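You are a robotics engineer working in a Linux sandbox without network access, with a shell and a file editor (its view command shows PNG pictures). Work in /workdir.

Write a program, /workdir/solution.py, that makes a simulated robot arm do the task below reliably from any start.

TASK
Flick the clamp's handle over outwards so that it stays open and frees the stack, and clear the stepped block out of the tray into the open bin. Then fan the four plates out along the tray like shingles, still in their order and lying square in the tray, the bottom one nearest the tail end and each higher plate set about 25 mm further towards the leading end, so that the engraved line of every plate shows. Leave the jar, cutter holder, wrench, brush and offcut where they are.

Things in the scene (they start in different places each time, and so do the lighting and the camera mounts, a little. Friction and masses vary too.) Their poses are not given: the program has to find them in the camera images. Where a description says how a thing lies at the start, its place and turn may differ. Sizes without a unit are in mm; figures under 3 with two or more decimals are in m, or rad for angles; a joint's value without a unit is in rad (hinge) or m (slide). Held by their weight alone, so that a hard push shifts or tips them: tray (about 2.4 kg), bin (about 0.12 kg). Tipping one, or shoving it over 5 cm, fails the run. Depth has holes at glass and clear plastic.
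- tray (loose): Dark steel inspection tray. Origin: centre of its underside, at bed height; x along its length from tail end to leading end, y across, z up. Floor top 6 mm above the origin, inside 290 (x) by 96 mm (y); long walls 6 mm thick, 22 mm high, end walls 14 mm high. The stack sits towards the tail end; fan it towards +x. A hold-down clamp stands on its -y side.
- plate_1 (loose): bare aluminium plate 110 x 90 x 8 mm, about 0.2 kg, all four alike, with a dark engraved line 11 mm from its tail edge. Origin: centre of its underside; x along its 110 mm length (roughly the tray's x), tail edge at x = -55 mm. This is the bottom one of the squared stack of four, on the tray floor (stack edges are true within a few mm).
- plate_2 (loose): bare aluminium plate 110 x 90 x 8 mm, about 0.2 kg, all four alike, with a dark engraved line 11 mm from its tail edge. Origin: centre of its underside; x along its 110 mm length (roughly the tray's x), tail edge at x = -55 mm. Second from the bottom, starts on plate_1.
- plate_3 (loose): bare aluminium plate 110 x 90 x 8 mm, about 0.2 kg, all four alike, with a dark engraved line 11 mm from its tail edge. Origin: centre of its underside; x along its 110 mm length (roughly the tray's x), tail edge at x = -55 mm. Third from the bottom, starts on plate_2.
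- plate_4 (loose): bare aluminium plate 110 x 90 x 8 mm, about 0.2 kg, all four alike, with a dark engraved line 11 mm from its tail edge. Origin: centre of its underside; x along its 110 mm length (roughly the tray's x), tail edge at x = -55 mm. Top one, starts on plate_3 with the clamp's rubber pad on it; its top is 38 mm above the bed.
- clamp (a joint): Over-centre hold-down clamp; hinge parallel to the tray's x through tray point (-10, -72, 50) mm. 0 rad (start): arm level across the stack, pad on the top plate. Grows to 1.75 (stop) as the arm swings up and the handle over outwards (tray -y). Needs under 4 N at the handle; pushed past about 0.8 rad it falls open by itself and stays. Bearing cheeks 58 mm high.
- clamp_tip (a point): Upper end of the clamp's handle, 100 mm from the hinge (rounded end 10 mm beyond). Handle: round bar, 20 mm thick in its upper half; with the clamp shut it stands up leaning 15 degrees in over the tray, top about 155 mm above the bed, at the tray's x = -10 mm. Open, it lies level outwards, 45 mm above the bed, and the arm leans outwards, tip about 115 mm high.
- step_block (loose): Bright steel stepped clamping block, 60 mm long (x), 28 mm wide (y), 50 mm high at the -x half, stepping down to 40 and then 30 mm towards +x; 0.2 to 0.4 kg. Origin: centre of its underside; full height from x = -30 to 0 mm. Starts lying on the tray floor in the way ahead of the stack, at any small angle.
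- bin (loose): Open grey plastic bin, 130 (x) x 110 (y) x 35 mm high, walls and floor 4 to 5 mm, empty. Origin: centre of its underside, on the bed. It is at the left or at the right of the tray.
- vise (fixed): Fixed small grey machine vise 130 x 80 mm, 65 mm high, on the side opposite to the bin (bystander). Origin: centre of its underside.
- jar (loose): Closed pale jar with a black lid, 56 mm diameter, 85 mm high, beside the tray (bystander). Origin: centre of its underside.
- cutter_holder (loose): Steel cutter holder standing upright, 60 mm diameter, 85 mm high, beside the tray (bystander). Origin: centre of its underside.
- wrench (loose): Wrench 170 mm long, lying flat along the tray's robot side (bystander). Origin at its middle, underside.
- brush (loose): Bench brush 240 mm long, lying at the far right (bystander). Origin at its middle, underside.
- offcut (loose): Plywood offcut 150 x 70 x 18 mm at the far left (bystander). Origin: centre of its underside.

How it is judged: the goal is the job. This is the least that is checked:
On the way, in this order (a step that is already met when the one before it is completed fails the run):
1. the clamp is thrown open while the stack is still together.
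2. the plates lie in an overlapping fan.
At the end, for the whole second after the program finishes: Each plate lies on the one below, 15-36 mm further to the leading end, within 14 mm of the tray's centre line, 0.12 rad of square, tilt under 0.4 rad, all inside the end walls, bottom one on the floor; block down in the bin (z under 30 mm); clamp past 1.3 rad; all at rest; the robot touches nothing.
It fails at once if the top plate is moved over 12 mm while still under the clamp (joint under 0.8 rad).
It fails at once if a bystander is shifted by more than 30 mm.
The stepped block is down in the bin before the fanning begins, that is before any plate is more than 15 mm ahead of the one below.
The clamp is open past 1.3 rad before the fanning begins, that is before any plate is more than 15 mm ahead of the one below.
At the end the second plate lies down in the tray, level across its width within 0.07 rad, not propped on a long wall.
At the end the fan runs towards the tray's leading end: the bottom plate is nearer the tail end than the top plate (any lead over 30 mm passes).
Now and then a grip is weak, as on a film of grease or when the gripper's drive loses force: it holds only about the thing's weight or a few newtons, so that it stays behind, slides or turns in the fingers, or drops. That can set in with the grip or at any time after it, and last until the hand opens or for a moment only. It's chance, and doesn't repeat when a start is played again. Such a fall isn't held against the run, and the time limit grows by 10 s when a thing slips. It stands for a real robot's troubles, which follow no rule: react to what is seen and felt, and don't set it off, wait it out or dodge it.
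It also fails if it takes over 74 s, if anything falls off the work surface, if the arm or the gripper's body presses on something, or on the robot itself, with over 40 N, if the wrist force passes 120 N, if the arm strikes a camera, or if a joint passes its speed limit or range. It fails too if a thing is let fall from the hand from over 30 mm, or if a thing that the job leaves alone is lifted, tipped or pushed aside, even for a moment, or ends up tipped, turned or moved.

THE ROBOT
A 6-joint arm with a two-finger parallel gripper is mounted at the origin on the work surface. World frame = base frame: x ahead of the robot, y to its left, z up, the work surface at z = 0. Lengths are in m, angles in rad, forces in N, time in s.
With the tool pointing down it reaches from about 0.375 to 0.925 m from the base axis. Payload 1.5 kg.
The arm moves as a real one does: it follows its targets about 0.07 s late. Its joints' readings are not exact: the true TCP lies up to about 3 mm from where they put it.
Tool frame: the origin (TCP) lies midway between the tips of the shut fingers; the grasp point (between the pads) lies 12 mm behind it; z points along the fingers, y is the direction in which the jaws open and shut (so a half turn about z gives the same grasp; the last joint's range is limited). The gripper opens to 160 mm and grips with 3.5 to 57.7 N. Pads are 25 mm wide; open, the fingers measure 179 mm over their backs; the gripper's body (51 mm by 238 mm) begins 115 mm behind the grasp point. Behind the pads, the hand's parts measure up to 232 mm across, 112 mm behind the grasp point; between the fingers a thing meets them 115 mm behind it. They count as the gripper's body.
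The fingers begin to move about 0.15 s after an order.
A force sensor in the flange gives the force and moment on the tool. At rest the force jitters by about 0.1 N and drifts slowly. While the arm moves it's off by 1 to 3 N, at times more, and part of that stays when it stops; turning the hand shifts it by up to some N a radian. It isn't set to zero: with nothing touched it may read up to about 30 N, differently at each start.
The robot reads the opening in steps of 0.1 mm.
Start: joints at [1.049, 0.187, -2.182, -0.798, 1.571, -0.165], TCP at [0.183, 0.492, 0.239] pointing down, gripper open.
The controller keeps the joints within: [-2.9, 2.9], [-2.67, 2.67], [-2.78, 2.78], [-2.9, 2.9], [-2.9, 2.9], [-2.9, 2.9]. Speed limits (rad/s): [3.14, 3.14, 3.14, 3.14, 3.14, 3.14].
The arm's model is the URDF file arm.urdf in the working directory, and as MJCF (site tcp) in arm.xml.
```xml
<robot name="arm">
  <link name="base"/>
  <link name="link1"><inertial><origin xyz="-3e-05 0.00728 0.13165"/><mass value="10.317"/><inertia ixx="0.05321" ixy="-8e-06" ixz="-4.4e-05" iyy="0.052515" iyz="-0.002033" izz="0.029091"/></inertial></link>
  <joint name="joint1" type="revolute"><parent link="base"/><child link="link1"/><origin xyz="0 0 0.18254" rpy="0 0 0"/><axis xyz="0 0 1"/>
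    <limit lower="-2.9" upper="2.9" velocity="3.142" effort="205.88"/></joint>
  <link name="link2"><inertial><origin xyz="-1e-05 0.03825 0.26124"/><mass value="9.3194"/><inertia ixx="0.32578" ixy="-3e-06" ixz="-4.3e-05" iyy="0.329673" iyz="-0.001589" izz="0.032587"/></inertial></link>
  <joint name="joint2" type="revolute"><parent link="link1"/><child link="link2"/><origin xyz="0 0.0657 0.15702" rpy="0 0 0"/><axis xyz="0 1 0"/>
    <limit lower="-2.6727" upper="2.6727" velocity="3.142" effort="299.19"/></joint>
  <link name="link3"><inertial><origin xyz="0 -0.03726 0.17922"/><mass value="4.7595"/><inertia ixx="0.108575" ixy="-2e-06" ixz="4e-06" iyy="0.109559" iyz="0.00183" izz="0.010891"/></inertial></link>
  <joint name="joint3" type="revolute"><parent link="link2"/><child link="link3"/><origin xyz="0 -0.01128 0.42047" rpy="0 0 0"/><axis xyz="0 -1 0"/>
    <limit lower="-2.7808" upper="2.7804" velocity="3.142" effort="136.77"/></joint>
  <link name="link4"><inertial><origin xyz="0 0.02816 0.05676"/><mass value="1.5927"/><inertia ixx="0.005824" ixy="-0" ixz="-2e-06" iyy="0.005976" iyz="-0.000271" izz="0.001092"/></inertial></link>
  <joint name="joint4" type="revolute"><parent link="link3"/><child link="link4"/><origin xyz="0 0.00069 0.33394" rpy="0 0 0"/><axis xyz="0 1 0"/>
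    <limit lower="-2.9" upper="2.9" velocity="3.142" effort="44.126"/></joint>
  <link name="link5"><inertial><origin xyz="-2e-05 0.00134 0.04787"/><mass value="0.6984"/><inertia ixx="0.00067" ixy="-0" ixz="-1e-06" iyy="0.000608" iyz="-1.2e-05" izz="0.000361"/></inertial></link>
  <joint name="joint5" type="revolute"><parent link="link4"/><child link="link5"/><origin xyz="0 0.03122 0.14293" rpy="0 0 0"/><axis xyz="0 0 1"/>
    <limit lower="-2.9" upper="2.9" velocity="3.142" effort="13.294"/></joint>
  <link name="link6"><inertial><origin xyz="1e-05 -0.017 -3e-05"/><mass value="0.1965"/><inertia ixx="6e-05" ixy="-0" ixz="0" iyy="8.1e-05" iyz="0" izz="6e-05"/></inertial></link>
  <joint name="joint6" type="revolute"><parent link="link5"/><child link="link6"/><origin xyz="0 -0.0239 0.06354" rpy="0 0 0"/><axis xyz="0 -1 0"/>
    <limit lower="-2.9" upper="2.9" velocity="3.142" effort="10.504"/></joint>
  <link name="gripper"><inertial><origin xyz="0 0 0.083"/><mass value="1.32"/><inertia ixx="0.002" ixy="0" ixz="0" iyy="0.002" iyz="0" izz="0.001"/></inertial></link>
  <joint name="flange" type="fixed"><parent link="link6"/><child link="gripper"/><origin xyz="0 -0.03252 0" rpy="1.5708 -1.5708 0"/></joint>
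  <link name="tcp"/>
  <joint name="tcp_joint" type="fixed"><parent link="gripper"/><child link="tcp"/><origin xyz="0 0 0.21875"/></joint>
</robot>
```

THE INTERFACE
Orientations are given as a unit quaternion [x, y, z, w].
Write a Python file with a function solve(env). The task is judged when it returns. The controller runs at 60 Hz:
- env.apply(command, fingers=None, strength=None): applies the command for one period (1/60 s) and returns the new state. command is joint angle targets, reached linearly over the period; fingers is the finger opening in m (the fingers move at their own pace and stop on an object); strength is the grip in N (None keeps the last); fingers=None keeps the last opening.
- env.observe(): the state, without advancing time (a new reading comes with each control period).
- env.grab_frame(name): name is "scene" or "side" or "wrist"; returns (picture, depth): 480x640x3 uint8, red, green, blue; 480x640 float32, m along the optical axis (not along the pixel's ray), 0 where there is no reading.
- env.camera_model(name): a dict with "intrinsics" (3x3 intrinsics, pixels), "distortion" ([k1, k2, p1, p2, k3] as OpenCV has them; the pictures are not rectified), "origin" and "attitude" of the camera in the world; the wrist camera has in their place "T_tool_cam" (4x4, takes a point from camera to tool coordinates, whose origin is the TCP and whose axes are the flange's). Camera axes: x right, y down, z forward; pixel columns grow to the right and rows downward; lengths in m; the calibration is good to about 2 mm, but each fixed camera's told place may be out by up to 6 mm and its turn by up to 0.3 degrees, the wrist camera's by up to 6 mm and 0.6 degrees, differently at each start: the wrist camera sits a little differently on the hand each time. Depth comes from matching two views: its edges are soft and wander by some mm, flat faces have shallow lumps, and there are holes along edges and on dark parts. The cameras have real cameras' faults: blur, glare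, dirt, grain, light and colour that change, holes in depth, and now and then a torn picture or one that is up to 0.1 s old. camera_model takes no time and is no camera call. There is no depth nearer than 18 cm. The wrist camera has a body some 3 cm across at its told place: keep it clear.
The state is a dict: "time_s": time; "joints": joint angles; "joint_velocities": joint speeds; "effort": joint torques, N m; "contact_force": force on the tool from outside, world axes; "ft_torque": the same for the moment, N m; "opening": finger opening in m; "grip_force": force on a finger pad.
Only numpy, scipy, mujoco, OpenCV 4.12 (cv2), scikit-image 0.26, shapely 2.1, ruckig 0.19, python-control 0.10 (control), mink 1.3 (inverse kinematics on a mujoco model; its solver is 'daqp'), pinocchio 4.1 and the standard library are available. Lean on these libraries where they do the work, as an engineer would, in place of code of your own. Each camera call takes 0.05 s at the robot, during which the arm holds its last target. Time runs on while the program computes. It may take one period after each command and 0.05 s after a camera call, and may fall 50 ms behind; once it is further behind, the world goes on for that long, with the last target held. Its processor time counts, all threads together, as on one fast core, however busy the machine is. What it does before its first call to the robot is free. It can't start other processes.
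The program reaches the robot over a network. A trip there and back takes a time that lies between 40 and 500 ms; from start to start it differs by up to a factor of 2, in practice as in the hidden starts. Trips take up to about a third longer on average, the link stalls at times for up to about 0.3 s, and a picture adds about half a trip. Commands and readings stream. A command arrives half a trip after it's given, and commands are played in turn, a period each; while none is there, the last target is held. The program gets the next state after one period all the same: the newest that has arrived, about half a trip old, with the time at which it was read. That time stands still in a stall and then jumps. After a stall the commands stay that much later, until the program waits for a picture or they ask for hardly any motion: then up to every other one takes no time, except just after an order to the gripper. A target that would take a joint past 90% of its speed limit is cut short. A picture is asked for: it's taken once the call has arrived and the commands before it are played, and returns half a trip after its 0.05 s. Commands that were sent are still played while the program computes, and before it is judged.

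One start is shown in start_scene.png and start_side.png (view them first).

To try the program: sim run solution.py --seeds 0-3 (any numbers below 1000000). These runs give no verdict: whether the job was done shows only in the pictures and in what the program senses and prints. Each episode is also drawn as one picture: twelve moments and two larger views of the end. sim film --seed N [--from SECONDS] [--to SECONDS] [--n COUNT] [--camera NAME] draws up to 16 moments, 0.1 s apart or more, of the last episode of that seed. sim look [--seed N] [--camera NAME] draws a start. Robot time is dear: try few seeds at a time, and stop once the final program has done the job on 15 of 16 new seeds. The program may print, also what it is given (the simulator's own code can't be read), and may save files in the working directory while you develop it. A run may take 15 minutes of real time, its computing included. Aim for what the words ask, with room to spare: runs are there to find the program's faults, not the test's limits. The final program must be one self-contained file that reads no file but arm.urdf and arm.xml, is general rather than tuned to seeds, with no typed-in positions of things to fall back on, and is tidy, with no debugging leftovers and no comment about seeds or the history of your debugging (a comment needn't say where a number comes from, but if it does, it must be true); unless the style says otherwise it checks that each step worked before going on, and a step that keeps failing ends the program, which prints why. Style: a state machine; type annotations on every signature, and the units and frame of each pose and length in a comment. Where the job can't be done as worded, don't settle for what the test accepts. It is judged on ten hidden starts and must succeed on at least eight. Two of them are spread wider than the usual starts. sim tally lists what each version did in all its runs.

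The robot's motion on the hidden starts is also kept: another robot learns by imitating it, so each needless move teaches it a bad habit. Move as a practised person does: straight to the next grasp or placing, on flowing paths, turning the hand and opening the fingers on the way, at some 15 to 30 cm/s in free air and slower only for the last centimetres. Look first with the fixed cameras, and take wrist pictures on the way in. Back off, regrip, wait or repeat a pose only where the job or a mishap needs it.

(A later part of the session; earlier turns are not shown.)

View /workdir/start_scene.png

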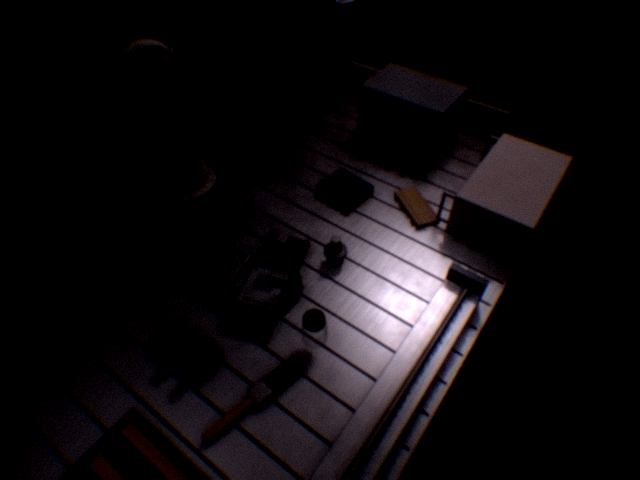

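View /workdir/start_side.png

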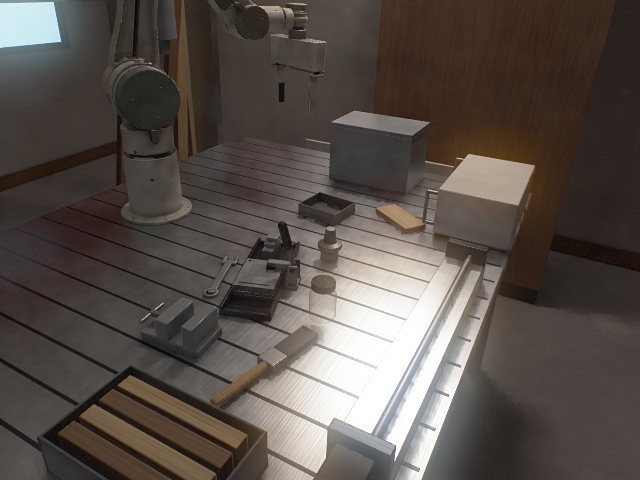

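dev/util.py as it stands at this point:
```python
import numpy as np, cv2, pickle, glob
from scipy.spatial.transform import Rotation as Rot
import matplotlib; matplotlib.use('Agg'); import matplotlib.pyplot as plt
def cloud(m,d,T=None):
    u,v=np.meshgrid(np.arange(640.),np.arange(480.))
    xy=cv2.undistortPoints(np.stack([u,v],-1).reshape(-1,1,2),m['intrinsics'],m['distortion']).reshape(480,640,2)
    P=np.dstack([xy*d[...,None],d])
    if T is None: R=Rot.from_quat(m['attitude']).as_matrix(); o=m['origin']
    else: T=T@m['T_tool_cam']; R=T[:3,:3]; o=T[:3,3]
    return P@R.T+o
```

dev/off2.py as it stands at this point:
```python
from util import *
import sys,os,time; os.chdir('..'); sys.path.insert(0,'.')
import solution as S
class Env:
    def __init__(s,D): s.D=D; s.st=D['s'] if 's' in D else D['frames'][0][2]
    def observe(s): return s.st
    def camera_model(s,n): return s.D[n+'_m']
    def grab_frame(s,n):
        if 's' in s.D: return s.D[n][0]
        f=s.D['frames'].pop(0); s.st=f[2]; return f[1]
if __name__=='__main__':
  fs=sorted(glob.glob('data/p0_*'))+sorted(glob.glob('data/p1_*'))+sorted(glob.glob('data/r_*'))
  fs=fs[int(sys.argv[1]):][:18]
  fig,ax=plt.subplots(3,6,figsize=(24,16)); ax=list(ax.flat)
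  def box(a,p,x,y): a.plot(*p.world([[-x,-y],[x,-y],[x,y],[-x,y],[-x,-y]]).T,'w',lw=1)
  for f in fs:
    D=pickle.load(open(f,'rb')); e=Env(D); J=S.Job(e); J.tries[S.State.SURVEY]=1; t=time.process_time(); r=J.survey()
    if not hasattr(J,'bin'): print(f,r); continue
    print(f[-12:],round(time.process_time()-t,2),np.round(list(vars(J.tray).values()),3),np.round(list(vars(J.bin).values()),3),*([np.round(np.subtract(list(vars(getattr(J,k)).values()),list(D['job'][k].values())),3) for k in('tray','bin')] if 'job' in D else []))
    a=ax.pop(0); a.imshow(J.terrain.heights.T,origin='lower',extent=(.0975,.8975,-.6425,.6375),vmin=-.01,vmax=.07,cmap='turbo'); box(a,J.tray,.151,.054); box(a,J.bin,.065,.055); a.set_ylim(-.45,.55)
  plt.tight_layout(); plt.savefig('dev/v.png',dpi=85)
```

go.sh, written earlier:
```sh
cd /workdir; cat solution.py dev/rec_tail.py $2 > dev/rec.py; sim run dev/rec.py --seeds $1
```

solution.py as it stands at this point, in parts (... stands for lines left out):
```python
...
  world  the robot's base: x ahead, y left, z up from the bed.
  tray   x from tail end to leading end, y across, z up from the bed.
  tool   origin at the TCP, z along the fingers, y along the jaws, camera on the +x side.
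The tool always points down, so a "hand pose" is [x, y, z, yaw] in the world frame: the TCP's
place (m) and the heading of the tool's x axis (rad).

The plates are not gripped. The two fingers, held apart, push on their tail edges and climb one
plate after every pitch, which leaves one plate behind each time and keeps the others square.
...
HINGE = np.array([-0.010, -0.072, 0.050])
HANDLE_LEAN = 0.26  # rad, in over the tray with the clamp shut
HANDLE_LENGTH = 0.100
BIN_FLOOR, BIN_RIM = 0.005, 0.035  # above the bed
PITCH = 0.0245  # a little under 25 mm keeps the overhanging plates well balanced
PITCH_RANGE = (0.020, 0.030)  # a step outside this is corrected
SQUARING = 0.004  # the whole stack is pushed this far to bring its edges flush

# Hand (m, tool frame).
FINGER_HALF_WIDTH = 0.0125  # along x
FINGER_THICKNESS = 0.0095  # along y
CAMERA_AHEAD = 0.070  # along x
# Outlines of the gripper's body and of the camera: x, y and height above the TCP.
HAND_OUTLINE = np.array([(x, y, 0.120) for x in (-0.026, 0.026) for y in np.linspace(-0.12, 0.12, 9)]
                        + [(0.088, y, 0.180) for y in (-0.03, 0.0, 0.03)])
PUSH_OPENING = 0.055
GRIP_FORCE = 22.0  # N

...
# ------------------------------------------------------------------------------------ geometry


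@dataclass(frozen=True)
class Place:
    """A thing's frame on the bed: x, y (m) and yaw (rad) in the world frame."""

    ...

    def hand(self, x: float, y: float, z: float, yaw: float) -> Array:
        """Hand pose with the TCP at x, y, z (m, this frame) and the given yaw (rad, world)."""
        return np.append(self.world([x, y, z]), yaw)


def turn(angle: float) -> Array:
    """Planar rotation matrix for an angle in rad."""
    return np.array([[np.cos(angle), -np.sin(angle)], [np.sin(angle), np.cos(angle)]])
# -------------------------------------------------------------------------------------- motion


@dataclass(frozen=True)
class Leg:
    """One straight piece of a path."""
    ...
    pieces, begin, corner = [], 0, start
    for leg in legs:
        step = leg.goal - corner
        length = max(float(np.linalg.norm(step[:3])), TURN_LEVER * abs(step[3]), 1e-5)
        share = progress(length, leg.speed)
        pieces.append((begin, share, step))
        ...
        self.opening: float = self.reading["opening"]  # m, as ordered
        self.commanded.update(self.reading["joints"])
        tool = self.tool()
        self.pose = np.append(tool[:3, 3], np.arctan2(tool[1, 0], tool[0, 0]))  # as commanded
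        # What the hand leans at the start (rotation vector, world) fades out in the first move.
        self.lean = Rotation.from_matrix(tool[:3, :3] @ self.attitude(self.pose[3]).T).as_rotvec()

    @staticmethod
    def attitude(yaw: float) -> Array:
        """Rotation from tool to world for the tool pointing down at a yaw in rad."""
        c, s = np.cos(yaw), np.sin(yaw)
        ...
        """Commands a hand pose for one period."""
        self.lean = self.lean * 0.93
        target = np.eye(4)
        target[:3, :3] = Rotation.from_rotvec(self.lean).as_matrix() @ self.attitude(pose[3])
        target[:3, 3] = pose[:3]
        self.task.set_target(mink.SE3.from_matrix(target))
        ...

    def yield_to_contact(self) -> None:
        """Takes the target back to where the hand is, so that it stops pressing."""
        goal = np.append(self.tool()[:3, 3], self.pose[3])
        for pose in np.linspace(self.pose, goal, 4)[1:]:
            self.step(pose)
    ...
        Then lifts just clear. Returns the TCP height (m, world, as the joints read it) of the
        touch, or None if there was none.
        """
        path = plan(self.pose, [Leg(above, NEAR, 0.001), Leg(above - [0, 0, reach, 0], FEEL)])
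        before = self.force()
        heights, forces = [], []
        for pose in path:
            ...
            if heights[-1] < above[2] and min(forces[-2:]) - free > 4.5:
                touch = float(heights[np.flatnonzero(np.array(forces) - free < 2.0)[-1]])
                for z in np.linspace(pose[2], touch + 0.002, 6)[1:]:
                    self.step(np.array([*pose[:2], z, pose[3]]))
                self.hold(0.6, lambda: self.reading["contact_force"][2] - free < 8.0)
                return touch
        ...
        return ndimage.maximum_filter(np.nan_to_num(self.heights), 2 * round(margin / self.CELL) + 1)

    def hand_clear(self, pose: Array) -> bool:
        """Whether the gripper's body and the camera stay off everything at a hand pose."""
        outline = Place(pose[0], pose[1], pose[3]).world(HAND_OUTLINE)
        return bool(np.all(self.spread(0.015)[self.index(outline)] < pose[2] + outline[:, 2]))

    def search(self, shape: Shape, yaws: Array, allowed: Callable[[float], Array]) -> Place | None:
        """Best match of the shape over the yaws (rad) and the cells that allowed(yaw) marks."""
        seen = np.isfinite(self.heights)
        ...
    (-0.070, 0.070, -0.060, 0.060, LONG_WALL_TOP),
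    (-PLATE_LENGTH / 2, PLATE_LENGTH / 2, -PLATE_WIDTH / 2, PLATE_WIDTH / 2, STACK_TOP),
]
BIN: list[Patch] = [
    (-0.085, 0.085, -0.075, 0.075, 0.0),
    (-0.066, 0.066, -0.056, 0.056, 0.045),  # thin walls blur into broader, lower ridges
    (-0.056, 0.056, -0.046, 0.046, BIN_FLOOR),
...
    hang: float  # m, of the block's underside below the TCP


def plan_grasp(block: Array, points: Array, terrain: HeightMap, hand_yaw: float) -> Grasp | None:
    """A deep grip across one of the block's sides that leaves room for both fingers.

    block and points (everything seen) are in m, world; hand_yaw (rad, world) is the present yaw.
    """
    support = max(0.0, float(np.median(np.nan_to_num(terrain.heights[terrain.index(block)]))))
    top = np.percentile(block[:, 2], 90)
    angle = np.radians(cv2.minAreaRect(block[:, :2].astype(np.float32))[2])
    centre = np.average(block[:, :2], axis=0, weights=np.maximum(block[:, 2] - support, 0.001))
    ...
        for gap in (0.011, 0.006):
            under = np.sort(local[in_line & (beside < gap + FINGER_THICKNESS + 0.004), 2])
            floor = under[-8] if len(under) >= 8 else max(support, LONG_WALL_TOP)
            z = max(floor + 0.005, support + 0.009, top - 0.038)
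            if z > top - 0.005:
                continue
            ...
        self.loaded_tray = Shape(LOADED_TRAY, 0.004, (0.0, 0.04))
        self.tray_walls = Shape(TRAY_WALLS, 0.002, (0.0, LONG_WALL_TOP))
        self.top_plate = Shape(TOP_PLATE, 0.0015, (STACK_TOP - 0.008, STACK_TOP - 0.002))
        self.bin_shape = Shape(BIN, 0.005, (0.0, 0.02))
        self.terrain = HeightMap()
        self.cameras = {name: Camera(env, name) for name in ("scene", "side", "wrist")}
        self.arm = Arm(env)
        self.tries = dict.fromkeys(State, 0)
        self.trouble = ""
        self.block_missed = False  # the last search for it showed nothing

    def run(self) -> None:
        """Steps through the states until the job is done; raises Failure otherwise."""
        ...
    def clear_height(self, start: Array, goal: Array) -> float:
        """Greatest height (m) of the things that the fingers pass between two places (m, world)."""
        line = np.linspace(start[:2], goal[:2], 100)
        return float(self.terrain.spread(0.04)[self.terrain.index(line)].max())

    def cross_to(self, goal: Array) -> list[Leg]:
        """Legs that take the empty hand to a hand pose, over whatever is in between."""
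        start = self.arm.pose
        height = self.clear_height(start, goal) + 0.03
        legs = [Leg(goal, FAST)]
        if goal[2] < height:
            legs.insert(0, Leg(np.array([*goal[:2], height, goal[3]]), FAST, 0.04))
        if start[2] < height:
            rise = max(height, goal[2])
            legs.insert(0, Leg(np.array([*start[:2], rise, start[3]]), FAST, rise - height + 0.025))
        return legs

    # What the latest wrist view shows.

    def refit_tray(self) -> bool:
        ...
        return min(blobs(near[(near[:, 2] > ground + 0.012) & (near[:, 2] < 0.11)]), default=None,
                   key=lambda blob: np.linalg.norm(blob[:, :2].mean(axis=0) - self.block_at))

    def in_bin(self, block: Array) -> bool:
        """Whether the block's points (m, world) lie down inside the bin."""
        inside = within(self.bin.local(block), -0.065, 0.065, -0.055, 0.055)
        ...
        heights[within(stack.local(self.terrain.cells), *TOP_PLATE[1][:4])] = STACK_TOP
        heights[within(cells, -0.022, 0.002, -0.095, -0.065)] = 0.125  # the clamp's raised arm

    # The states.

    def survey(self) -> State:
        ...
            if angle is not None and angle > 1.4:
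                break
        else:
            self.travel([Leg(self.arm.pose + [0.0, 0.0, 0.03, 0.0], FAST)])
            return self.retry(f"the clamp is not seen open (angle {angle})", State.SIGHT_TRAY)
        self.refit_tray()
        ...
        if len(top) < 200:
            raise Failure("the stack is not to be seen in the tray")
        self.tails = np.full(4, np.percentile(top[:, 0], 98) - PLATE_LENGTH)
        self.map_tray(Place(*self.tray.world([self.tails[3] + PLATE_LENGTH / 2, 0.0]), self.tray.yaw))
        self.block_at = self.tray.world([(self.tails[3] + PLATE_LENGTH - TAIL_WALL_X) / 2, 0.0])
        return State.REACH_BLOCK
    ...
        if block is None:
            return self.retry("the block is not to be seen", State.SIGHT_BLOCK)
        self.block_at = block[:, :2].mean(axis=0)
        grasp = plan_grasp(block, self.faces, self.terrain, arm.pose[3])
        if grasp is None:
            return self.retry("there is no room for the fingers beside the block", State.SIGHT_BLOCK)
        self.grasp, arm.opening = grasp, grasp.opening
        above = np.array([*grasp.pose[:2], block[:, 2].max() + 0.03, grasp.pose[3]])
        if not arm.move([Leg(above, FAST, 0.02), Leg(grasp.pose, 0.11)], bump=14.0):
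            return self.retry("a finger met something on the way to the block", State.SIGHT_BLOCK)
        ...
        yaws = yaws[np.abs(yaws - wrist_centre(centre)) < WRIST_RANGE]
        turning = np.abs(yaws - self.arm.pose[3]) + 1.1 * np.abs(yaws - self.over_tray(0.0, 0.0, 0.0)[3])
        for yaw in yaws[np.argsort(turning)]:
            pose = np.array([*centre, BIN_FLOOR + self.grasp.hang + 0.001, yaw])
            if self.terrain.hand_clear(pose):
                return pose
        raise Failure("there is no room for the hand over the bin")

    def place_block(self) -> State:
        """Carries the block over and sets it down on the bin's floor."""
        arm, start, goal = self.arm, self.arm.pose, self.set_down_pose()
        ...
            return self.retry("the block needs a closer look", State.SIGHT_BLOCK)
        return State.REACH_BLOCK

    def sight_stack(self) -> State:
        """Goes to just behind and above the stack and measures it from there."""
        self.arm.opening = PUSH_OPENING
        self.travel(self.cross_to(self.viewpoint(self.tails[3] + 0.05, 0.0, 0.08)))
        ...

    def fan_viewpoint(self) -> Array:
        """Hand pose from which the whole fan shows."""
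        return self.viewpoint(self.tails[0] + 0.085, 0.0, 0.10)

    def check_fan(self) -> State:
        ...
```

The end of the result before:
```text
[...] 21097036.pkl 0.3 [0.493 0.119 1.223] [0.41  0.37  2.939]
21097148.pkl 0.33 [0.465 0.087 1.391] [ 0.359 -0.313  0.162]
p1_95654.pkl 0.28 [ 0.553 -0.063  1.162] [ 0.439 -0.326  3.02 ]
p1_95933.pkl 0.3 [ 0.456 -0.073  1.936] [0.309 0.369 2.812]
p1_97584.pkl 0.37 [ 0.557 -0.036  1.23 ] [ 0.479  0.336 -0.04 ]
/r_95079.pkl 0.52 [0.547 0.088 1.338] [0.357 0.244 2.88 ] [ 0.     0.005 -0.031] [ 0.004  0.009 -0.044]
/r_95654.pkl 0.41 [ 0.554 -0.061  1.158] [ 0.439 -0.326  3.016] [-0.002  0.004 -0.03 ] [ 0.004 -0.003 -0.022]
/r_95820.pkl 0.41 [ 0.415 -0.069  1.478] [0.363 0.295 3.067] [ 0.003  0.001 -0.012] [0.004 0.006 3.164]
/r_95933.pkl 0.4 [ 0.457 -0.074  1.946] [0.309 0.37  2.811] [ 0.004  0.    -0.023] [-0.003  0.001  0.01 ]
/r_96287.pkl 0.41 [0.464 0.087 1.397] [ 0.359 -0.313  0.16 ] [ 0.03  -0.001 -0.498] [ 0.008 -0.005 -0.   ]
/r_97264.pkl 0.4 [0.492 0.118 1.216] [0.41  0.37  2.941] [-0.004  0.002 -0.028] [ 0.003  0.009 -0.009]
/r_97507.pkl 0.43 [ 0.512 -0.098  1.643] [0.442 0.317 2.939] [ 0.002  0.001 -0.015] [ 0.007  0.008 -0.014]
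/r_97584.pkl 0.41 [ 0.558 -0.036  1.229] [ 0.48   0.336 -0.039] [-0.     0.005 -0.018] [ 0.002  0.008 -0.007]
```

```bash
cd /workdir; sed -i 's/self.viewpoint(self.tails\[0\] + 0.085, 0.0, 0.10)/self.viewpoint(self.tails[0] + 0.07, 0.0, 0.115)/' solution.py
cat > dev/inj1.py <<'E'

_step=Arm.step; INJ={'n':0,'armed':False,'left':0,'done':False}
def step(self,pose):
    keep=self.opening
    if INJ['armed'] and not INJ['done']:
        INJ['n']+=1
        if INJ['n']>=INJ['at']:
            self.opening=0.034 if keep==0 else keep
            if INJ['n']>=INJ['at']+INJ['len']: INJ['done']=True
    _step(self,pose); self.opening=keep
Arm.step=step
_place=Job.place_block
def place(self):
    if not INJ['armed']:
        k=int(self.cameras['scene'].mount[0,3]*1e5)
        INJ.update(armed=True,**{97264:dict(at=1,len=35),96287:dict(at=70,len=20),97507:dict(at=35,len=20)}.get(k,dict(at=50,len=20))); print('inject',INJ)
    return _place(self)
Job.place_block=place
_fan=Job.fan_plates
def fan(self):
    if self.tries[State.FAN_PLATES]==1:
        k=int(self.cameras['scene'].mount[0,3]*1e5)
        d={97264:[0,-.010,-.010,-.010],96287:[0,0,.010,.010],97507:[0,0,-.024,0]}.get(k,[0,0,0,0])
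        self.strokes=[(p,g+d[p]) for p,g in self.strokes]
    return _fan(self)
Job.fan_plates=fan
E
bash dev/go.sh 3-5 dev/inj1.py
```

```text
seed 3: ran (48.09 s, 1.15 s of it while the program computed)
  peaks (forces smoothed over 0.04 s; joint_speed as a share of its limit): {'wrist_N': 13.16, 'joint_speed': 0.33}
  printed:
      0.1 s  SURVEY
      0.1 s  SIGHT_TRAY
      3.7 s  FLICK_CLAMP
      6.5 s  REACH_BLOCK
      8.1 s  GRIP_BLOCK
      8.5 s  PLACE_BLOCK
    inject {'n': 0, 'armed': True, 'left': 0, 'done': False, 'at': 35, 'len': 20}
             the block slipped out of the fingers
     10.1 s  SIGHT_BLOCK
             the block is not to be seen
     11.3 s  SIGHT_BLOCK
             the block is not to be seen
     12.5 s  SIGHT_BLOCK
             the block is not to be seen
     13.5 s  SIGHT_BLOCK
             the block needs a closer look
     14.5 s  SIGHT_BLOCK
     15.9 s  REACH_BLOCK
     17.1 s  GRIP_BLOCK
     17.5 s  PLACE_BLOCK
     20.4 s  SIGHT_BLOCK
     21.5 s  REACH_BLOCK
     22.8 s  GRIP_BLOCK
     23.2 s  PLACE_BLOCK
     24.9 s  SIGHT_BLOCK
     26.1 s  REACH_BLOCK
     27.3 s  GRIP_BLOCK
     27.7 s  PLACE_BLOCK
     29.3 s  SIGHT_BLOCK
     30.5 s  SIGHT_STACK
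     33.0 s  TOUCH_TRAY
     34.8 s  FAN_PLATES
     38.7 s  CHECK_FAN
             a step is too long: steps [23.9  2.2 48.4] mm, top plate 1.5 mm aside and 0.008 rad askew
     39.1 s  PUSH_BACK
     43.1 s  CHECK_FAN
             a step is too short: steps [21.9  2.3 23.5] mm, top plate 1.3 mm aside and 0.003 rad askew
     43.5 s  FAN_PLATES
     46.3 s  CHECK_FAN
             steps [25.2 23.2 24. ] mm, top plate 1.8 mm aside and 0.001 rad askew
    Done: the clamp is open, the block is in the bin and the plates are fanned.
    data/r_97507.pkl {'grasp': {'pose': array([0.43745193, 0.30981909, 0.02076111, 1.66169621]), 'width': np.float64(0.02746470257125605), 'opening': np.float64(0.04946470257125605), 'hang': np.float64(0.016184835708662956)}, 'z_offset': -0.0003886171423144961}
seed 4: ran (29.12 s, 0.8 s of it while the program computed)
  peaks (forces smoothed over 0.04 s; joint_speed as a share of its limit): {'wrist_N': 20.97, 'joint_speed': 0.47}
  printed:
      0.0 s  SURVEY
      0.0 s  SIGHT_TRAY
      3.1 s  FLICK_CLAMP
      6.1 s  REACH_BLOCK
      7.6 s  GRIP_BLOCK
      8.0 s  PLACE_BLOCK
    inject {'n': 0, 'armed': True, 'left': 0, 'done': False, 'at': 1, 'len': 35}
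             the block slipped out of the fingers
      9.2 s  SIGHT_BLOCK
             the block needs a closer look
     10.2 s  SIGHT_BLOCK
     11.2 s  REACH_BLOCK
     12.4 s  GRIP_BLOCK
     12.8 s  PLACE_BLOCK
     15.3 s  SIGHT_BLOCK
     16.5 s  SIGHT_STACK
     18.4 s  TOUCH_TRAY
     20.1 s  FAN_PLATES
     23.9 s  CHECK_FAN
             a step is too short: steps [15.7 23.8 23.7] mm, top plate 1.5 mm aside and 0.013 rad askew
     24.5 s  FAN_PLATES
     27.1 s  CHECK_FAN
             steps [24.4 24.5 24.4] mm, top plate 1.8 mm aside and 0.009 rad askew
    Done: the clamp is open, the block is in the bin and the plates are fanned.
    data/r_97264.pkl {'grasp': {'pose': array([0.5134491 , 0.20026914, 0.02755372, 0.81420644]), 'width': np.float64(0.0269983504754265), 'opening': np.float64(0.0489983504754265), 'hang': np.float64(0.02155372051054246)}, 'z_offset': -0.0003181796612035052}
seed 5: ran (34.92 s, 0.69 s of it while the program computed)
  peaks (forces smoothed over 0.04 s; joint_speed as a share of its limit): {'wrist_N': 5.38, 'joint_speed': 0.6}
  printed:
      0.0 s  SURVEY
      0.0 s  SIGHT_TRAY
      3.2 s  FLICK_CLAMP
      6.0 s  REACH_BLOCK
      7.5 s  GRIP_BLOCK
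      7.9 s  PLACE_BLOCK
    inject {'n': 0, 'armed': True, 'left': 0, 'done': False, 'at': 70, 'len': 20}
             the block slipped out of the fingers
     10.0 s  SIGHT_BLOCK
     11.2 s  REACH_BLOCK
     12.7 s  GRIP_BLOCK
     13.1 s  PLACE_BLOCK
     15.7 s  SIGHT_BLOCK
     17.0 s  REACH_BLOCK
     18.2 s  GRIP_BLOCK
     18.6 s  PLACE_BLOCK
     20.2 s  SIGHT_BLOCK
     21.4 s  REACH_BLOCK
     22.6 s  GRIP_BLOCK
     23.0 s  PLACE_BLOCK
     24.7 s  SIGHT_BLOCK
     25.9 s  REACH_BLOCK
     27.1 s  GRIP_BLOCK
     27.5 s  PLACE_BLOCK
     29.1 s  SIGHT_BLOCK
     30.3 s  REACH_BLOCK
     31.5 s  GRIP_BLOCK
     31.9 s  PLACE_BLOCK
             the block slipped out of the fingers
     32.6 s  SIGHT_BLOCK
    Stopped: REACH_BLOCK was tried 6 times; last trouble: the block slipped out of the fingers
    data/r_96287.pkl {'grasp': {'pose': array([ 0.35989666, -0.30690767,  0.02689787,  1.40398084]), 'width': np.float64(0.027349385353361642), 'opening': np.float64(0.04934938535336164), 'hang': np.float64(0.022209722724697685)}, 'z_offset': None}
seed 3 drawn, picture: /workdir/pics/film_20_3.png
seed 4 drawn, picture: /workdir/pics/film_20_4.png
seed 5 drawn, picture: /workdir/pics/film_20_5.png
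3 run
```

```bash
cd /workdir/dev; cat > pics.py <<'E'
from util import *
import sys
rows=[]
for k in sys.argv[1:]:
    D=pickle.load(open(f'../data/r_{k}.pkl','rb'))
    F=[f for f in D['frames'] if f[0]=='wrist'][2:]
    for f in F[:10]:
        im=cv2.resize(f[1][0][20:380,120:520],None,fx=1,fy=1); im=np.clip((im/np.percentile(im,97))**.7*255,0,255).astype('u1').copy()
        cv2.putText(im,'%s %.1f'%(k,f[2]['time_s']),(5,20),0,.6,(255,255,0),2); rows.append(im)
    while len(rows)%5: rows.append(rows[0]*0)
cv2.imwrite('v.png',np.vstack([np.hstack(rows[i:i+5]) for i in range(0,len(rows),5)])[...,::-1])
E
python pics.py 97507 96287
```

View /workdir/dev/v.png

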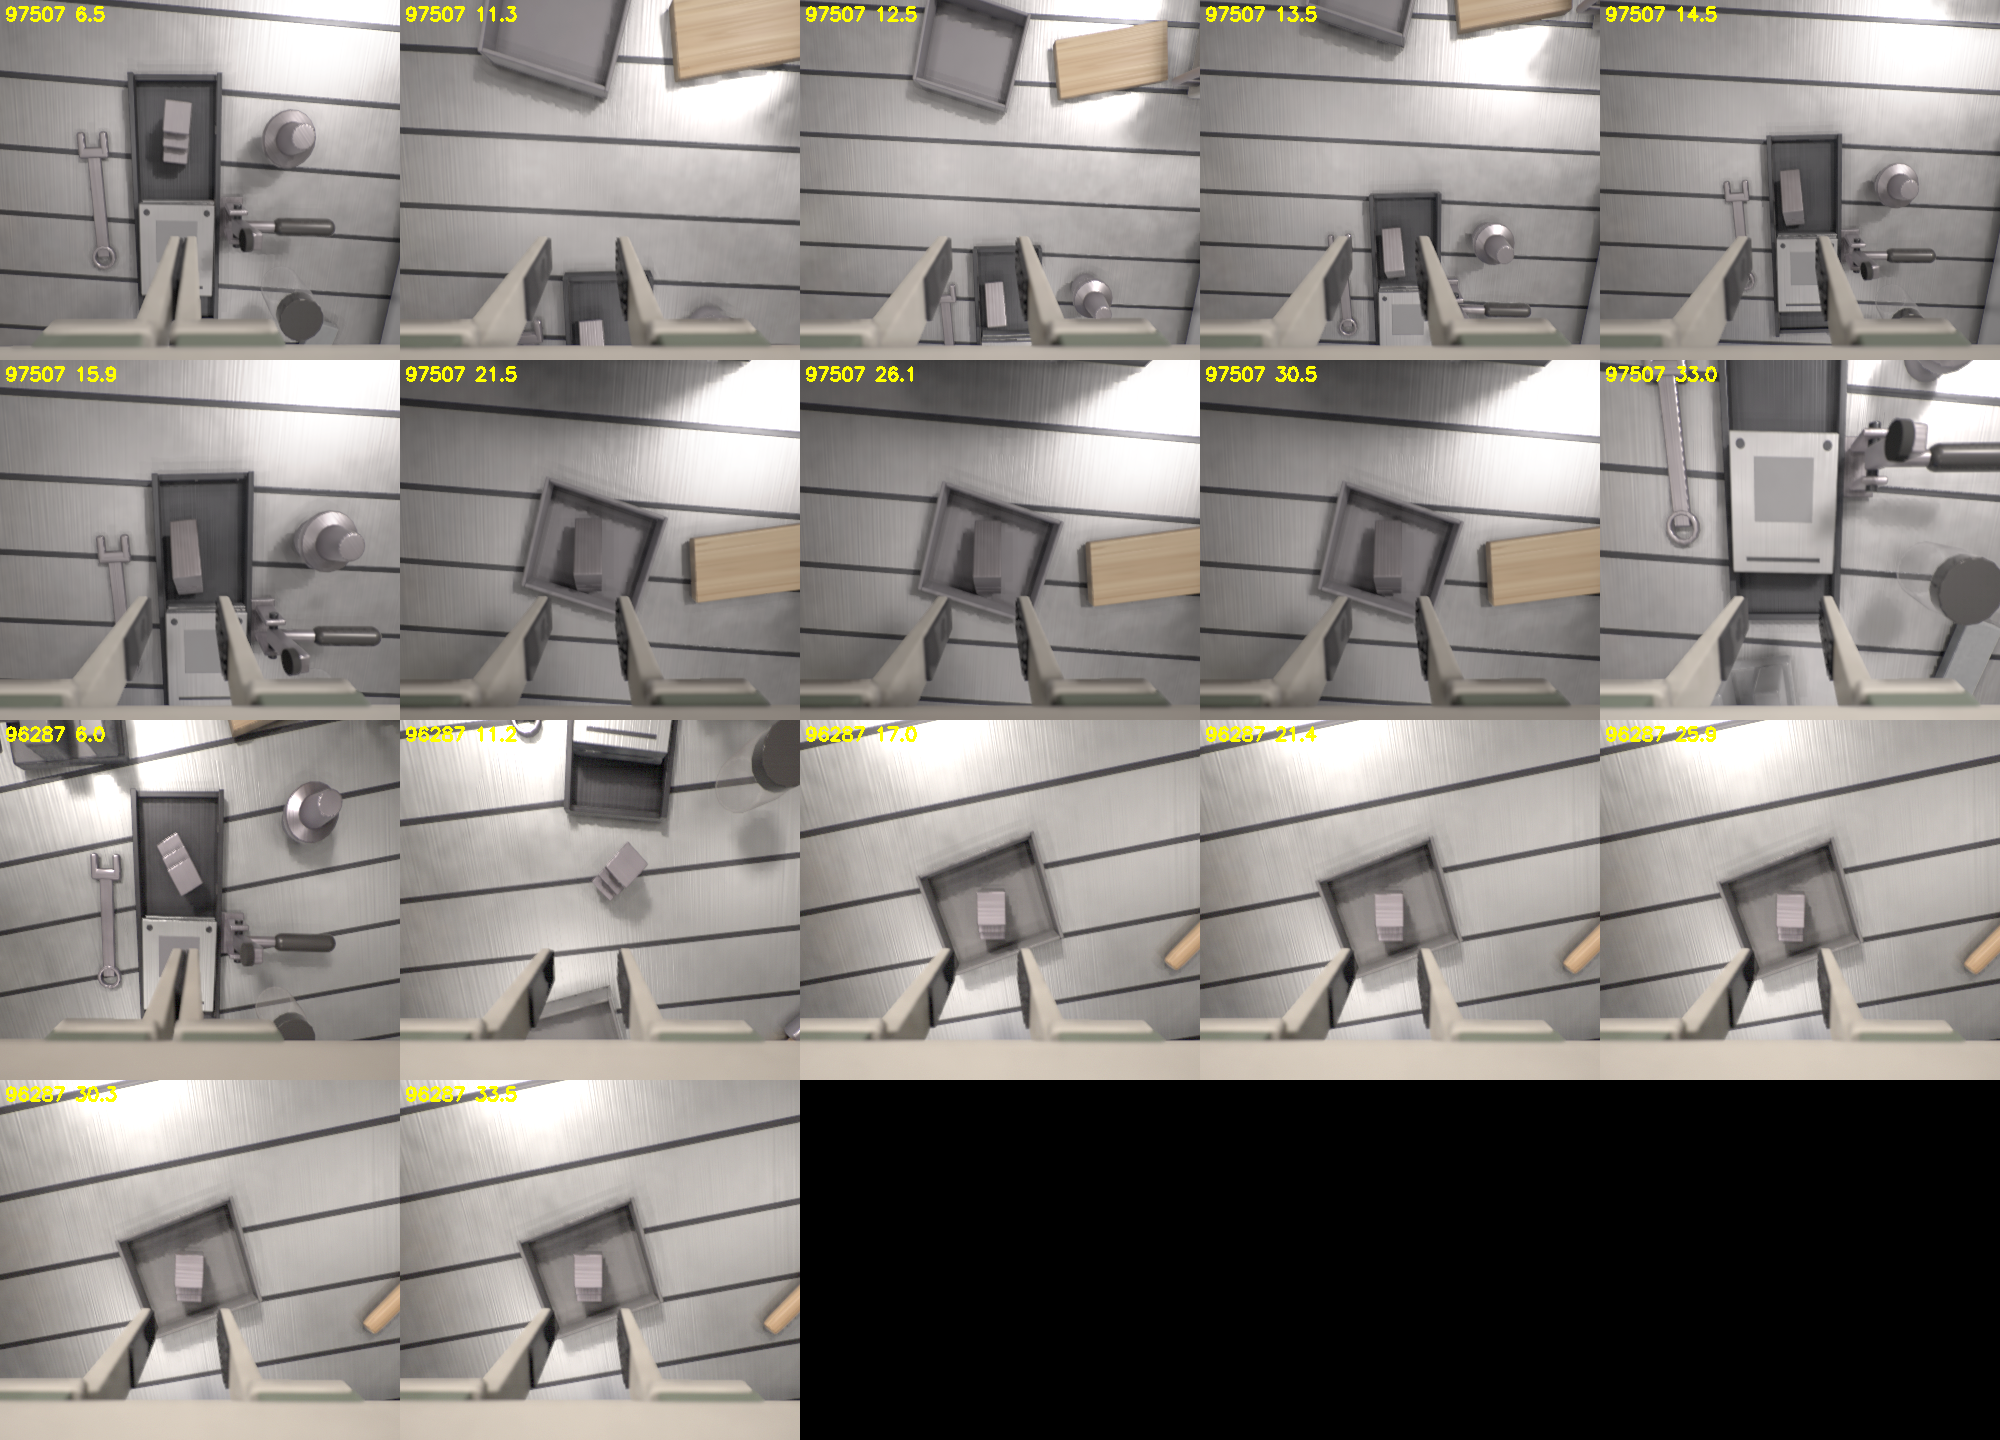

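```bash
cd /workdir; python - <<'E'
s=open('solution.py').read()
def rep(a,b):
    global s
    assert s.count(a)==1,(s.count(a),a)
    s=s.replace(a,b)
def between(a,b,new):
    global s
    i=s.index(a); j=s.index(b,i); s=s[:i]+new+s[j:]
rep('''The tool always points down, so a "hand pose" is [x, y, z, yaw] in the world frame: the TCP's
place (m) and the heading of the tool's x axis (rad).
''','''A "hand pose" is [x, y, z, yaw, roll] in the world frame: the TCP's place (m), the heading of the
tool's x axis (rad) and the tool's roll about that axis (rad; 0 points it straight down).
''')
rep('PITCH_RANGE = (0.020, 0.030)','PITCH_RANGE = (0.019, 0.031)')
rep('BIN_FLOOR, BIN_RIM = 0.005, 0.035  # above the bed\n','''BIN_FLOOR, BIN_RIM = 0.005, 0.035  # above the bed
BLOCK_WIDTH = 0.028
BLOCK_STEPS = (0.030, 0.040, 0.050)  # above its underside
TOPPLE = 0.68  # rad of lean, past which the block falls on its side however it stands
''')
between('# Outlines of the gripper','PUSH_OPENING','''# Points on the outside of the gripper's body, the camera and the wrist.
HAND_OUTLINE = np.array([(x, y, z) for x in (-0.026, 0.026) for y in np.linspace(-0.12, 0.12, 9)
                         for z in (-0.12, -0.16, -0.20)]
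                        + [(0.088, y, -0.18) for y in (-0.03, 0.0, 0.03)]
                        + [(x, y, -0.25) for x in (-0.06, 0.06) for y in (-0.06, 0.06)])
''')
rep('return np.append(self.world([x, y, z]), yaw)','return hand_pose(self.world([x, y]), z, yaw)')
rep('''def turn(angle''','''def hand_pose(place: Array, z: float, yaw: float, roll: float = 0.0) -> Array:
    """Hand pose over a place's x and y, at height z (m, world), with yaw and roll (rad)."""
    return np.array([place[0], place[1], z, yaw, roll])


def at_height(pose: Array, z: float) -> Array:
    """A hand pose moved straight up or down to height z (m, world)."""
    return hand_pose(pose, z, pose[3], pose[4])


def attitude(pose: Array) -> Array:
    """Rotation from tool to world at a hand pose."""
    return Rotation.from_euler("ZX", [pose[3], np.pi + pose[4]]).as_matrix()


def turn(angle''')
rep('TURN_LEVER * abs(step[3])','TURN_LEVER * np.abs(step[3:]).max()')
rep('self.pose = np.append(tool[:3, 3], np.arctan2(tool[1, 0], tool[0, 0]))','self.pose = hand_pose(tool[:2, 3], tool[2, 3], np.arctan2(tool[1, 0], tool[0, 0]))')
rep('self.attitude(self.pose[3]).T','attitude(self.pose).T')
rep('self.attitude(pose[3])','attitude(pose)')
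between('    @staticmethod\n    def attitude','    def tool(','')
rep('np.append(self.tool()[:3, 3], self.pose[3])','np.append(self.tool()[:3, 3], self.pose[3:])')
rep('''        path = plan(self.pose, [Leg(above, NEAR, 0.001), Leg(above - [0, 0, reach, 0], FEEL)])
''','''        below = at_height(above, above[2] - reach)
        path = plan(self.pose, [Leg(above, NEAR, 0.001), Leg(below, FEEL)])
''')
rep('self.step(np.array([*pose[:2], z, pose[3]]))','self.step(at_height(pose, z))')
between('        """Whether the gripper\'s body and the camera stay','    def search','''        """Whether the gripper's body, the camera and the wrist stay off everything at a hand pose."""
        outline = HAND_OUTLINE @ attitude(pose).T + pose[:3]
        return bool(np.all(self.spread(0.015)[self.index(outline)] + 0.005 < outline[:, 2]))

    def under(self, points: Array) -> float:
        """Typical height (m) of the ground under points (m, world)."""
        return max(0.0, float(np.median(np.nan_to_num(self.heights[self.index(points)]))))

    def paint(self, place: Place, patches: Sequence[Patch]) -> None:
        """Enters a thing at its place, patch over patch."""
        cells = place.local(self.cells)
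        for *rectangle, height in patches:
            self.heights[within(cells, *rectangle)] = height

''')
rep('''BIN: list[Patch] = [
''','''BIN_BODY: list[Patch] = [
    (-0.065, 0.065, -0.055, 0.055, BIN_RIM),
    (-0.060, 0.060, -0.050, 0.050, BIN_FLOOR),
]
BIN_FROM_AFAR: list[Patch] = [
''')
rep('Shape(BIN, ','Shape(BIN_FROM_AFAR, ')
rep('''@dataclass(frozen=True)
class Grasp:''','''def lies_well(heights: Array) -> bool:
    """Whether the block is on its underside or its side, from its points' heights (m) over the ground."""
    shares = [np.mean(np.abs(heights - step) < 0.003) for step in BLOCK_STEPS]
    upright = sum(shares) > 0.72 and shares[1] > 0.08 and shares[2] > 0.3
    return bool(upright or np.percentile(heights, 95) < BLOCK_WIDTH + 0.010)


@dataclass(frozen=True)
class Grasp:''')
rep('''def plan_grasp(block: Array, points: Array, terrain: HeightMap, hand_yaw: float) -> Grasp | None:
    """A deep grip across one of the block's sides that leaves room for both fingers.

    block and points (everything seen) are in m, world; hand_yaw (rad, world) is the present yaw.
    """
    support = max(0.0, float(np.median(np.nan_to_num(terrain.heights[terrain.index(block)]))))
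''','''def plan_grasp(block: Array, points: Array, terrain: HeightMap, hand_yaw: float,
               depth: float) -> Grasp | None:
    """A grip across one of the block's sides that leaves room for both fingers.

    block and points (everything seen) are in m, world; hand_yaw (rad, world) is the present yaw;
    the fingertips go at most depth (m) below the block's top.
    """
    support = terrain.under(block)
''')
rep('top - 0.038)','top - depth)')
rep('''        self.block_missed = False  # the last search for it showed nothing
''','''        self.block_dropped = False  # it left the hand other than by being set down
        self.block_missed = False  # the last search for it showed nothing
        self.block_upended = False  # it stands on an end or on its steps
''')
between('        start = self.arm.pose\n        height = self.clear_height(start, goal) + 0.03','    # What the latest','''        start = self.arm.pose
        height = self.clear_height(start, goal) + 0.03
        legs = [Leg(goal, FAST)]
        if goal[2] < height:
            legs.insert(0, Leg(at_height(goal, height), FAST, 0.04))
        if start[2] < height:
            rise = max(height, goal[2])
            legs.insert(0, Leg(at_height(start, rise), FAST, rise - height + 0.025))
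        return legs

''')
between('    def in_bin','    # The states.','''    def map_tray(self) -> None:
        """Enters the tray in the height map as it is with the clamp open and without the block."""
        self.terrain.paint(self.tray, [(-0.16, 0.16, -0.10, 0.065, 0.0)])
        self.terrain.update(self.faces)
        stack = (self.tails[3], self.tails[3] + PLATE_LENGTH, -0.048, 0.048, STACK_TOP)
        clamp_arm = (-0.022, 0.002, -0.095, -0.065, 0.125)
        self.terrain.paint(self.tray, [*TRAY_BODY, stack, clamp_arm])

''')
rep('self.map_tray(Place(*self.tray.world([self.tails[3] + PLATE_LENGTH / 2, 0.0]), self.tray.yaw))','self.map_tray()')
rep('Leg(self.arm.pose + [0.0, 0.0, 0.03, 0.0], FAST)','Leg(at_height(self.arm.pose, 0.185), FAST)')
rep('''        grasp = plan_grasp(block, self.faces, self.terrain, arm.pose[3])
''','''        depth = 0.025 if self.block_upended else 0.038
        grasp = plan_grasp(block, self.faces, self.terrain, arm.pose[3], depth)
''')
rep('np.array([*grasp.pose[:2], block[:, 2].max() + 0.03, grasp.pose[3]])','at_height(grasp.pose, block[:, 2].max() + 0.03)')
rep('pose = np.array([*centre, BIN_FLOOR + self.grasp.hang + 0.001, yaw])','pose = hand_pose(centre, BIN_FLOOR + self.grasp.hang + 0.001, yaw)')
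between('    def place_block','    def sight_stack','''    def topple_pose(self) -> Array:
        """Hand pose that leans the held block on one edge in the bin, ready to fall on its side."""
        centre = np.array([self.bin.x, self.bin.y])
        hang, half = self.grasp.hang, BLOCK_WIDTH / 2
        along = hang * np.sin(TOPPLE) - half * np.cos(TOPPLE) - 0.02  # m from the bin's middle
        z = BIN_FLOOR + hang * np.cos(TOPPLE) + half * np.sin(TOPPLE) + 0.002
        # The arm has most room when the hand leans away from its base.
        ways = [turn(self.bin.yaw + k * np.pi / 2)[:, 0] for k in range(4)]
        for way in sorted(ways, key=lambda way: -way @ centre)[:3]:
            heading = np.arctan2(way[1], way[0])
            yaw = reachable_yaw(heading + np.pi / 2, centre, wrist_centre(centre))
            pose = hand_pose(centre + along * way, z, yaw, TOPPLE * np.sin(yaw - heading))
            if self.terrain.hand_clear(pose):
                return pose
        raise Failure("there is no room to lay the block on its side in the bin")

    def place_block(self) -> State:
        """Carries the block over and sets it down on the bin's floor, on its side if it is upended."""
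        arm, start, gripped = self.arm, self.arm.pose, self.arm.reading["opening"]
        topple = self.block_upended and abs(gripped - BLOCK_WIDTH) < 0.004
        goal = self.topple_pose() if topple else self.set_down_pose()

        def dropped() -> bool:
            if abs(arm.reading["opening"] - gripped) < 0.002:
                self.block_at = arm.tool()[:2, 3]
            return not self.holding()

        # High enough for a block that has slid down to the fingertips.
        height = max(self.clear_height(start, goal), BIN_RIM) + self.grasp.hang + 0.045
        height = max(height, start[2] + 0.025)
        over = hand_pose(goal, height, goal[3])
        legs = [Leg(at_height(start, height), FAST, 0.035), Leg(over, FAST, 0.03)]
        if topple:
            legs.append(Leg(at_height(goal, height), NEAR, 0.03))
        legs += [Leg(at_height(goal, goal[2] + 0.010), NEAR, 0.006), Leg(goal, SLOW)]
        arrived = arm.move(legs, watch=dropped, bump=16.0)
        self.block_dropped = dropped()
        if self.block_dropped:
            arm.opening = self.grasp.opening
            return self.retry("the block slipped out of the fingers", State.SIGHT_BLOCK)
        if not arrived and np.linalg.norm(arm.pose[:2] - goal[:2]) > 0.01:
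            return self.retry("the block met something on the way to the bin", State.PLACE_BLOCK)
        self.open_fingers(max(self.grasp.opening, arm.reading["opening"] + 0.014))
        if topple:
            out = arm.pose - 0.05 * np.append(attitude(arm.pose)[:, 2], [0.0, 0.0])
            self.travel([Leg(out, 0.08, 0.01), Leg(hand_pose(goal, 0.12, goal[3]), NEAR)])
        return State.SIGHT_BLOCK

    def sight_block(self) -> State:
        """Rises to see where the block lies: in the bin, or somewhere to be picked up from."""
        arm = self.arm
        # The camera sees what is ahead of the fingers, so they draw back from the place.
        spot = self.block_at - turn(arm.pose[3]) @ [0.065 if self.block_dropped else 0.03, 0.0]
        height = 0.22 if self.block_missed else max(0.12, self.clear_height(spot, spot) + 0.03)
        yaw = reachable_yaw(arm.pose[3], spot, arm.pose[3])
        self.travel(self.cross_to(hand_pose(spot, height, yaw)))
        self.look()
        self.bin = fit_bin(self.faces, self.bin) or self.bin
        self.terrain.paint(self.bin, BIN_BODY)
        block = self.find_block()
        if block is None:
            self.block_at, self.block_missed = spot, True
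            return self.retry("the block is not to be seen", State.SIGHT_BLOCK)
        self.block_at = block[:, :2].mean(axis=0)
        from_hand = Place(*arm.pose[:2], yaw).local(self.block_at)
        if self.block_missed or not within(from_hand, 0.015, 0.15, -0.09, 0.09):
            self.block_dropped, self.block_missed = True, False
            return self.retry("the block needs a closer look", State.SIGHT_BLOCK)
        self.block_upended = not lies_well(block[:, 2] - self.terrain.under(block))
        if within(self.bin.local(block), *BIN_BODY[0][:4]).mean() < 0.95:
            return self.retry("the block is not in the bin", State.REACH_BLOCK)
        if self.block_upended:
            return self.retry("the block does not lie down in the bin", State.REACH_BLOCK)
        return State.SIGHT_STACK

''')
rep('''        return float(self.terrain.spread(0.04)[self.terrain.index(line)].max())
''','''        return max(float(self.terrain.spread(0.04)[self.terrain.index(line)].max()), 0.056)
''') if False else None
rep('''        height = self.clear_height(start, goal) + 0.03
''','''        height = max(self.clear_height(start, goal) + 0.03, 0.075)  # the map lacks the block
''')
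open('solution.py','w').write(s)
E
cd dev; cat > off7.py <<'E'
from off2 import *
for f in sorted(glob.glob('data/r_*')):
    D=pickle.load(open(f,'rb'))
    if 'grasp' not in D['job']: continue
    J=S.Job(Env(D)); J.tries[S.State.SURVEY]=1; J.survey(); J.arm.hold=lambda *a:0; J.arm.move=lambda *a,**k:True
    J.sight_tray(); J.flick_clamp(); out=[]
    while True:
        b=J.find_block()
        if b is not None:
            h=b[:,2]-J.terrain.under(b); out.append((S.lies_well(h),np.round([np.mean(abs(h-s)<.003) for s in S.BLOCK_STEPS],2).tolist(),round(np.percentile(h,95)*1e3)))
        if not D['frames']: break
        J.look(); J.block_at=J.arm.tool()[:2,3]; J.bin=S.fit_bin(J.faces,J.bin) or J.bin; J.terrain.paint(J.bin,S.BIN_BODY)
    print(f[-9:],out)
    J.grasp=S.Grasp(None,.028,.05,.033); p=J.topple_pose(); J.arm.env.apply=lambda *a:J.arm.reading
    A=J.arm; A.commanded.update(D['log'][0][0]); A.pose=S.hand_pose([.18,.487],.234,1.214)
    Q=[]
    for x in S.plan(A.pose,[S.Leg(S.hand_pose([.45,0],.12,1.57),.28),S.Leg(S.hand_pose(p,.12,p[3]),.28),S.Leg(S.at_height(p,.12),.14),S.Leg(p,.1)]): A.step(x); Q.append(A.commanded.q.copy())
    print('    ',p.round(2),Q[-1].round(2),(abs(np.diff(Q,axis=0)).max(0)*60).round(1))
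E
export OMP_NUM_THREADS=1 OPENBLAS_NUM_THREADS=1; python off7.py
```

```text
95079.pkl [(True, [0.21, 0.22, 0.53], 51), (True, [0.23, 0.25, 0.47], 50)]
     [ 0.35  0.22  0.04 -0.25 -0.68] [ 0.62  0.64 -2.14 -0.65  1.16  0.99] [0.7 0.3 0.7 1.3 0.6 2.1]
95654.pkl [(True, [0.21, 0.23, 0.54], 51), (True, [0.21, 0.21, 0.56], 50)]
     [ 0.43 -0.32  0.04 -1.66 -0.68] [-0.63  0.81 -1.63 -0.27  1.24  1.13] [0.7 0.4 0.9 1.3 0.5 1.3]
95820.pkl [(True, [0.24, 0.23, 0.51], 51), (True, [0.24, 0.25, 0.47], 50)]
     [0.35 0.29 0.04 1.48 0.68] [ 0.34  0.66 -1.98 -0.44  1.84 -1.23] [0.7 0.3 0.7 1.5 0.4 0.9]
95933.pkl [(True, [0.23, 0.24, 0.51], 51), (True, [0.24, 0.23, 0.49], 50)]
     [0.3  0.37 0.04 1.25 0.68] [ 0.45  0.66 -2.13 -0.69  2.02 -0.92] [0.7 0.3 0.5 1.1 0.6 0.9]
96287.pkl [(True, [0.24, 0.22, 0.5], 51), (False, [0.15, 0.01, 0.0], 61), (False, [0.09, 0.06, 0.0], 60), (False, [0.08, 0.05, 0.0], 60), (False, [0.07, 0.04, 0.0], 60), (False, [0.08, 0.05, 0.0], 60), (False, [0.08, 0.06, 0.0], 60)]
     [ 0.36 -0.3   0.04  0.18  0.68] [-1.02  0.68 -1.92 -0.39  1.8  -1.27] [0.7 0.4 0.8 1.5 0.3 0.9]
97264.pkl [(True, [0.21, 0.22, 0.53], 51), (True, [0.29, 0.28, 0.4], 51), (True, [0.21, 0.24, 0.51], 51), (True, [0.25, 0.23, 0.47], 50)]
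     [0.4  0.37 0.04 1.37 0.68] [ 0.4   0.76 -1.77 -0.37  1.93 -1.08] [0.7 0.3 0.7 1.2 0.5 0.9]
97507.pkl [(True, [0.23, 0.22, 0.53], 51), (False, [0.16, 0.18, 0.22], 56), (False, [0.17, 0.19, 0.19], 56), (False, [0.18, 0.18, 0.2], 55), (False, [0.17, 0.19, 0.19], 55), (False, [0.17, 0.19, 0.2], 55)]
     [0.43 0.31 0.04 1.36 0.68] [ 0.3   0.76 -1.76 -0.33  1.88 -1.16] [0.7 0.3 0.8 1.3 0.4 0.9]
97584.pkl [(True, [0.23, 0.22, 0.51], 51), (True, [0.25, 0.24, 0.47], 50)]
     [0.47 0.33 0.04 1.54 0.68] [ 0.35  0.85 -1.52 -0.15  1.81 -1.27] [0.7 0.4 0.9 1.4 0.3 0.9]
```

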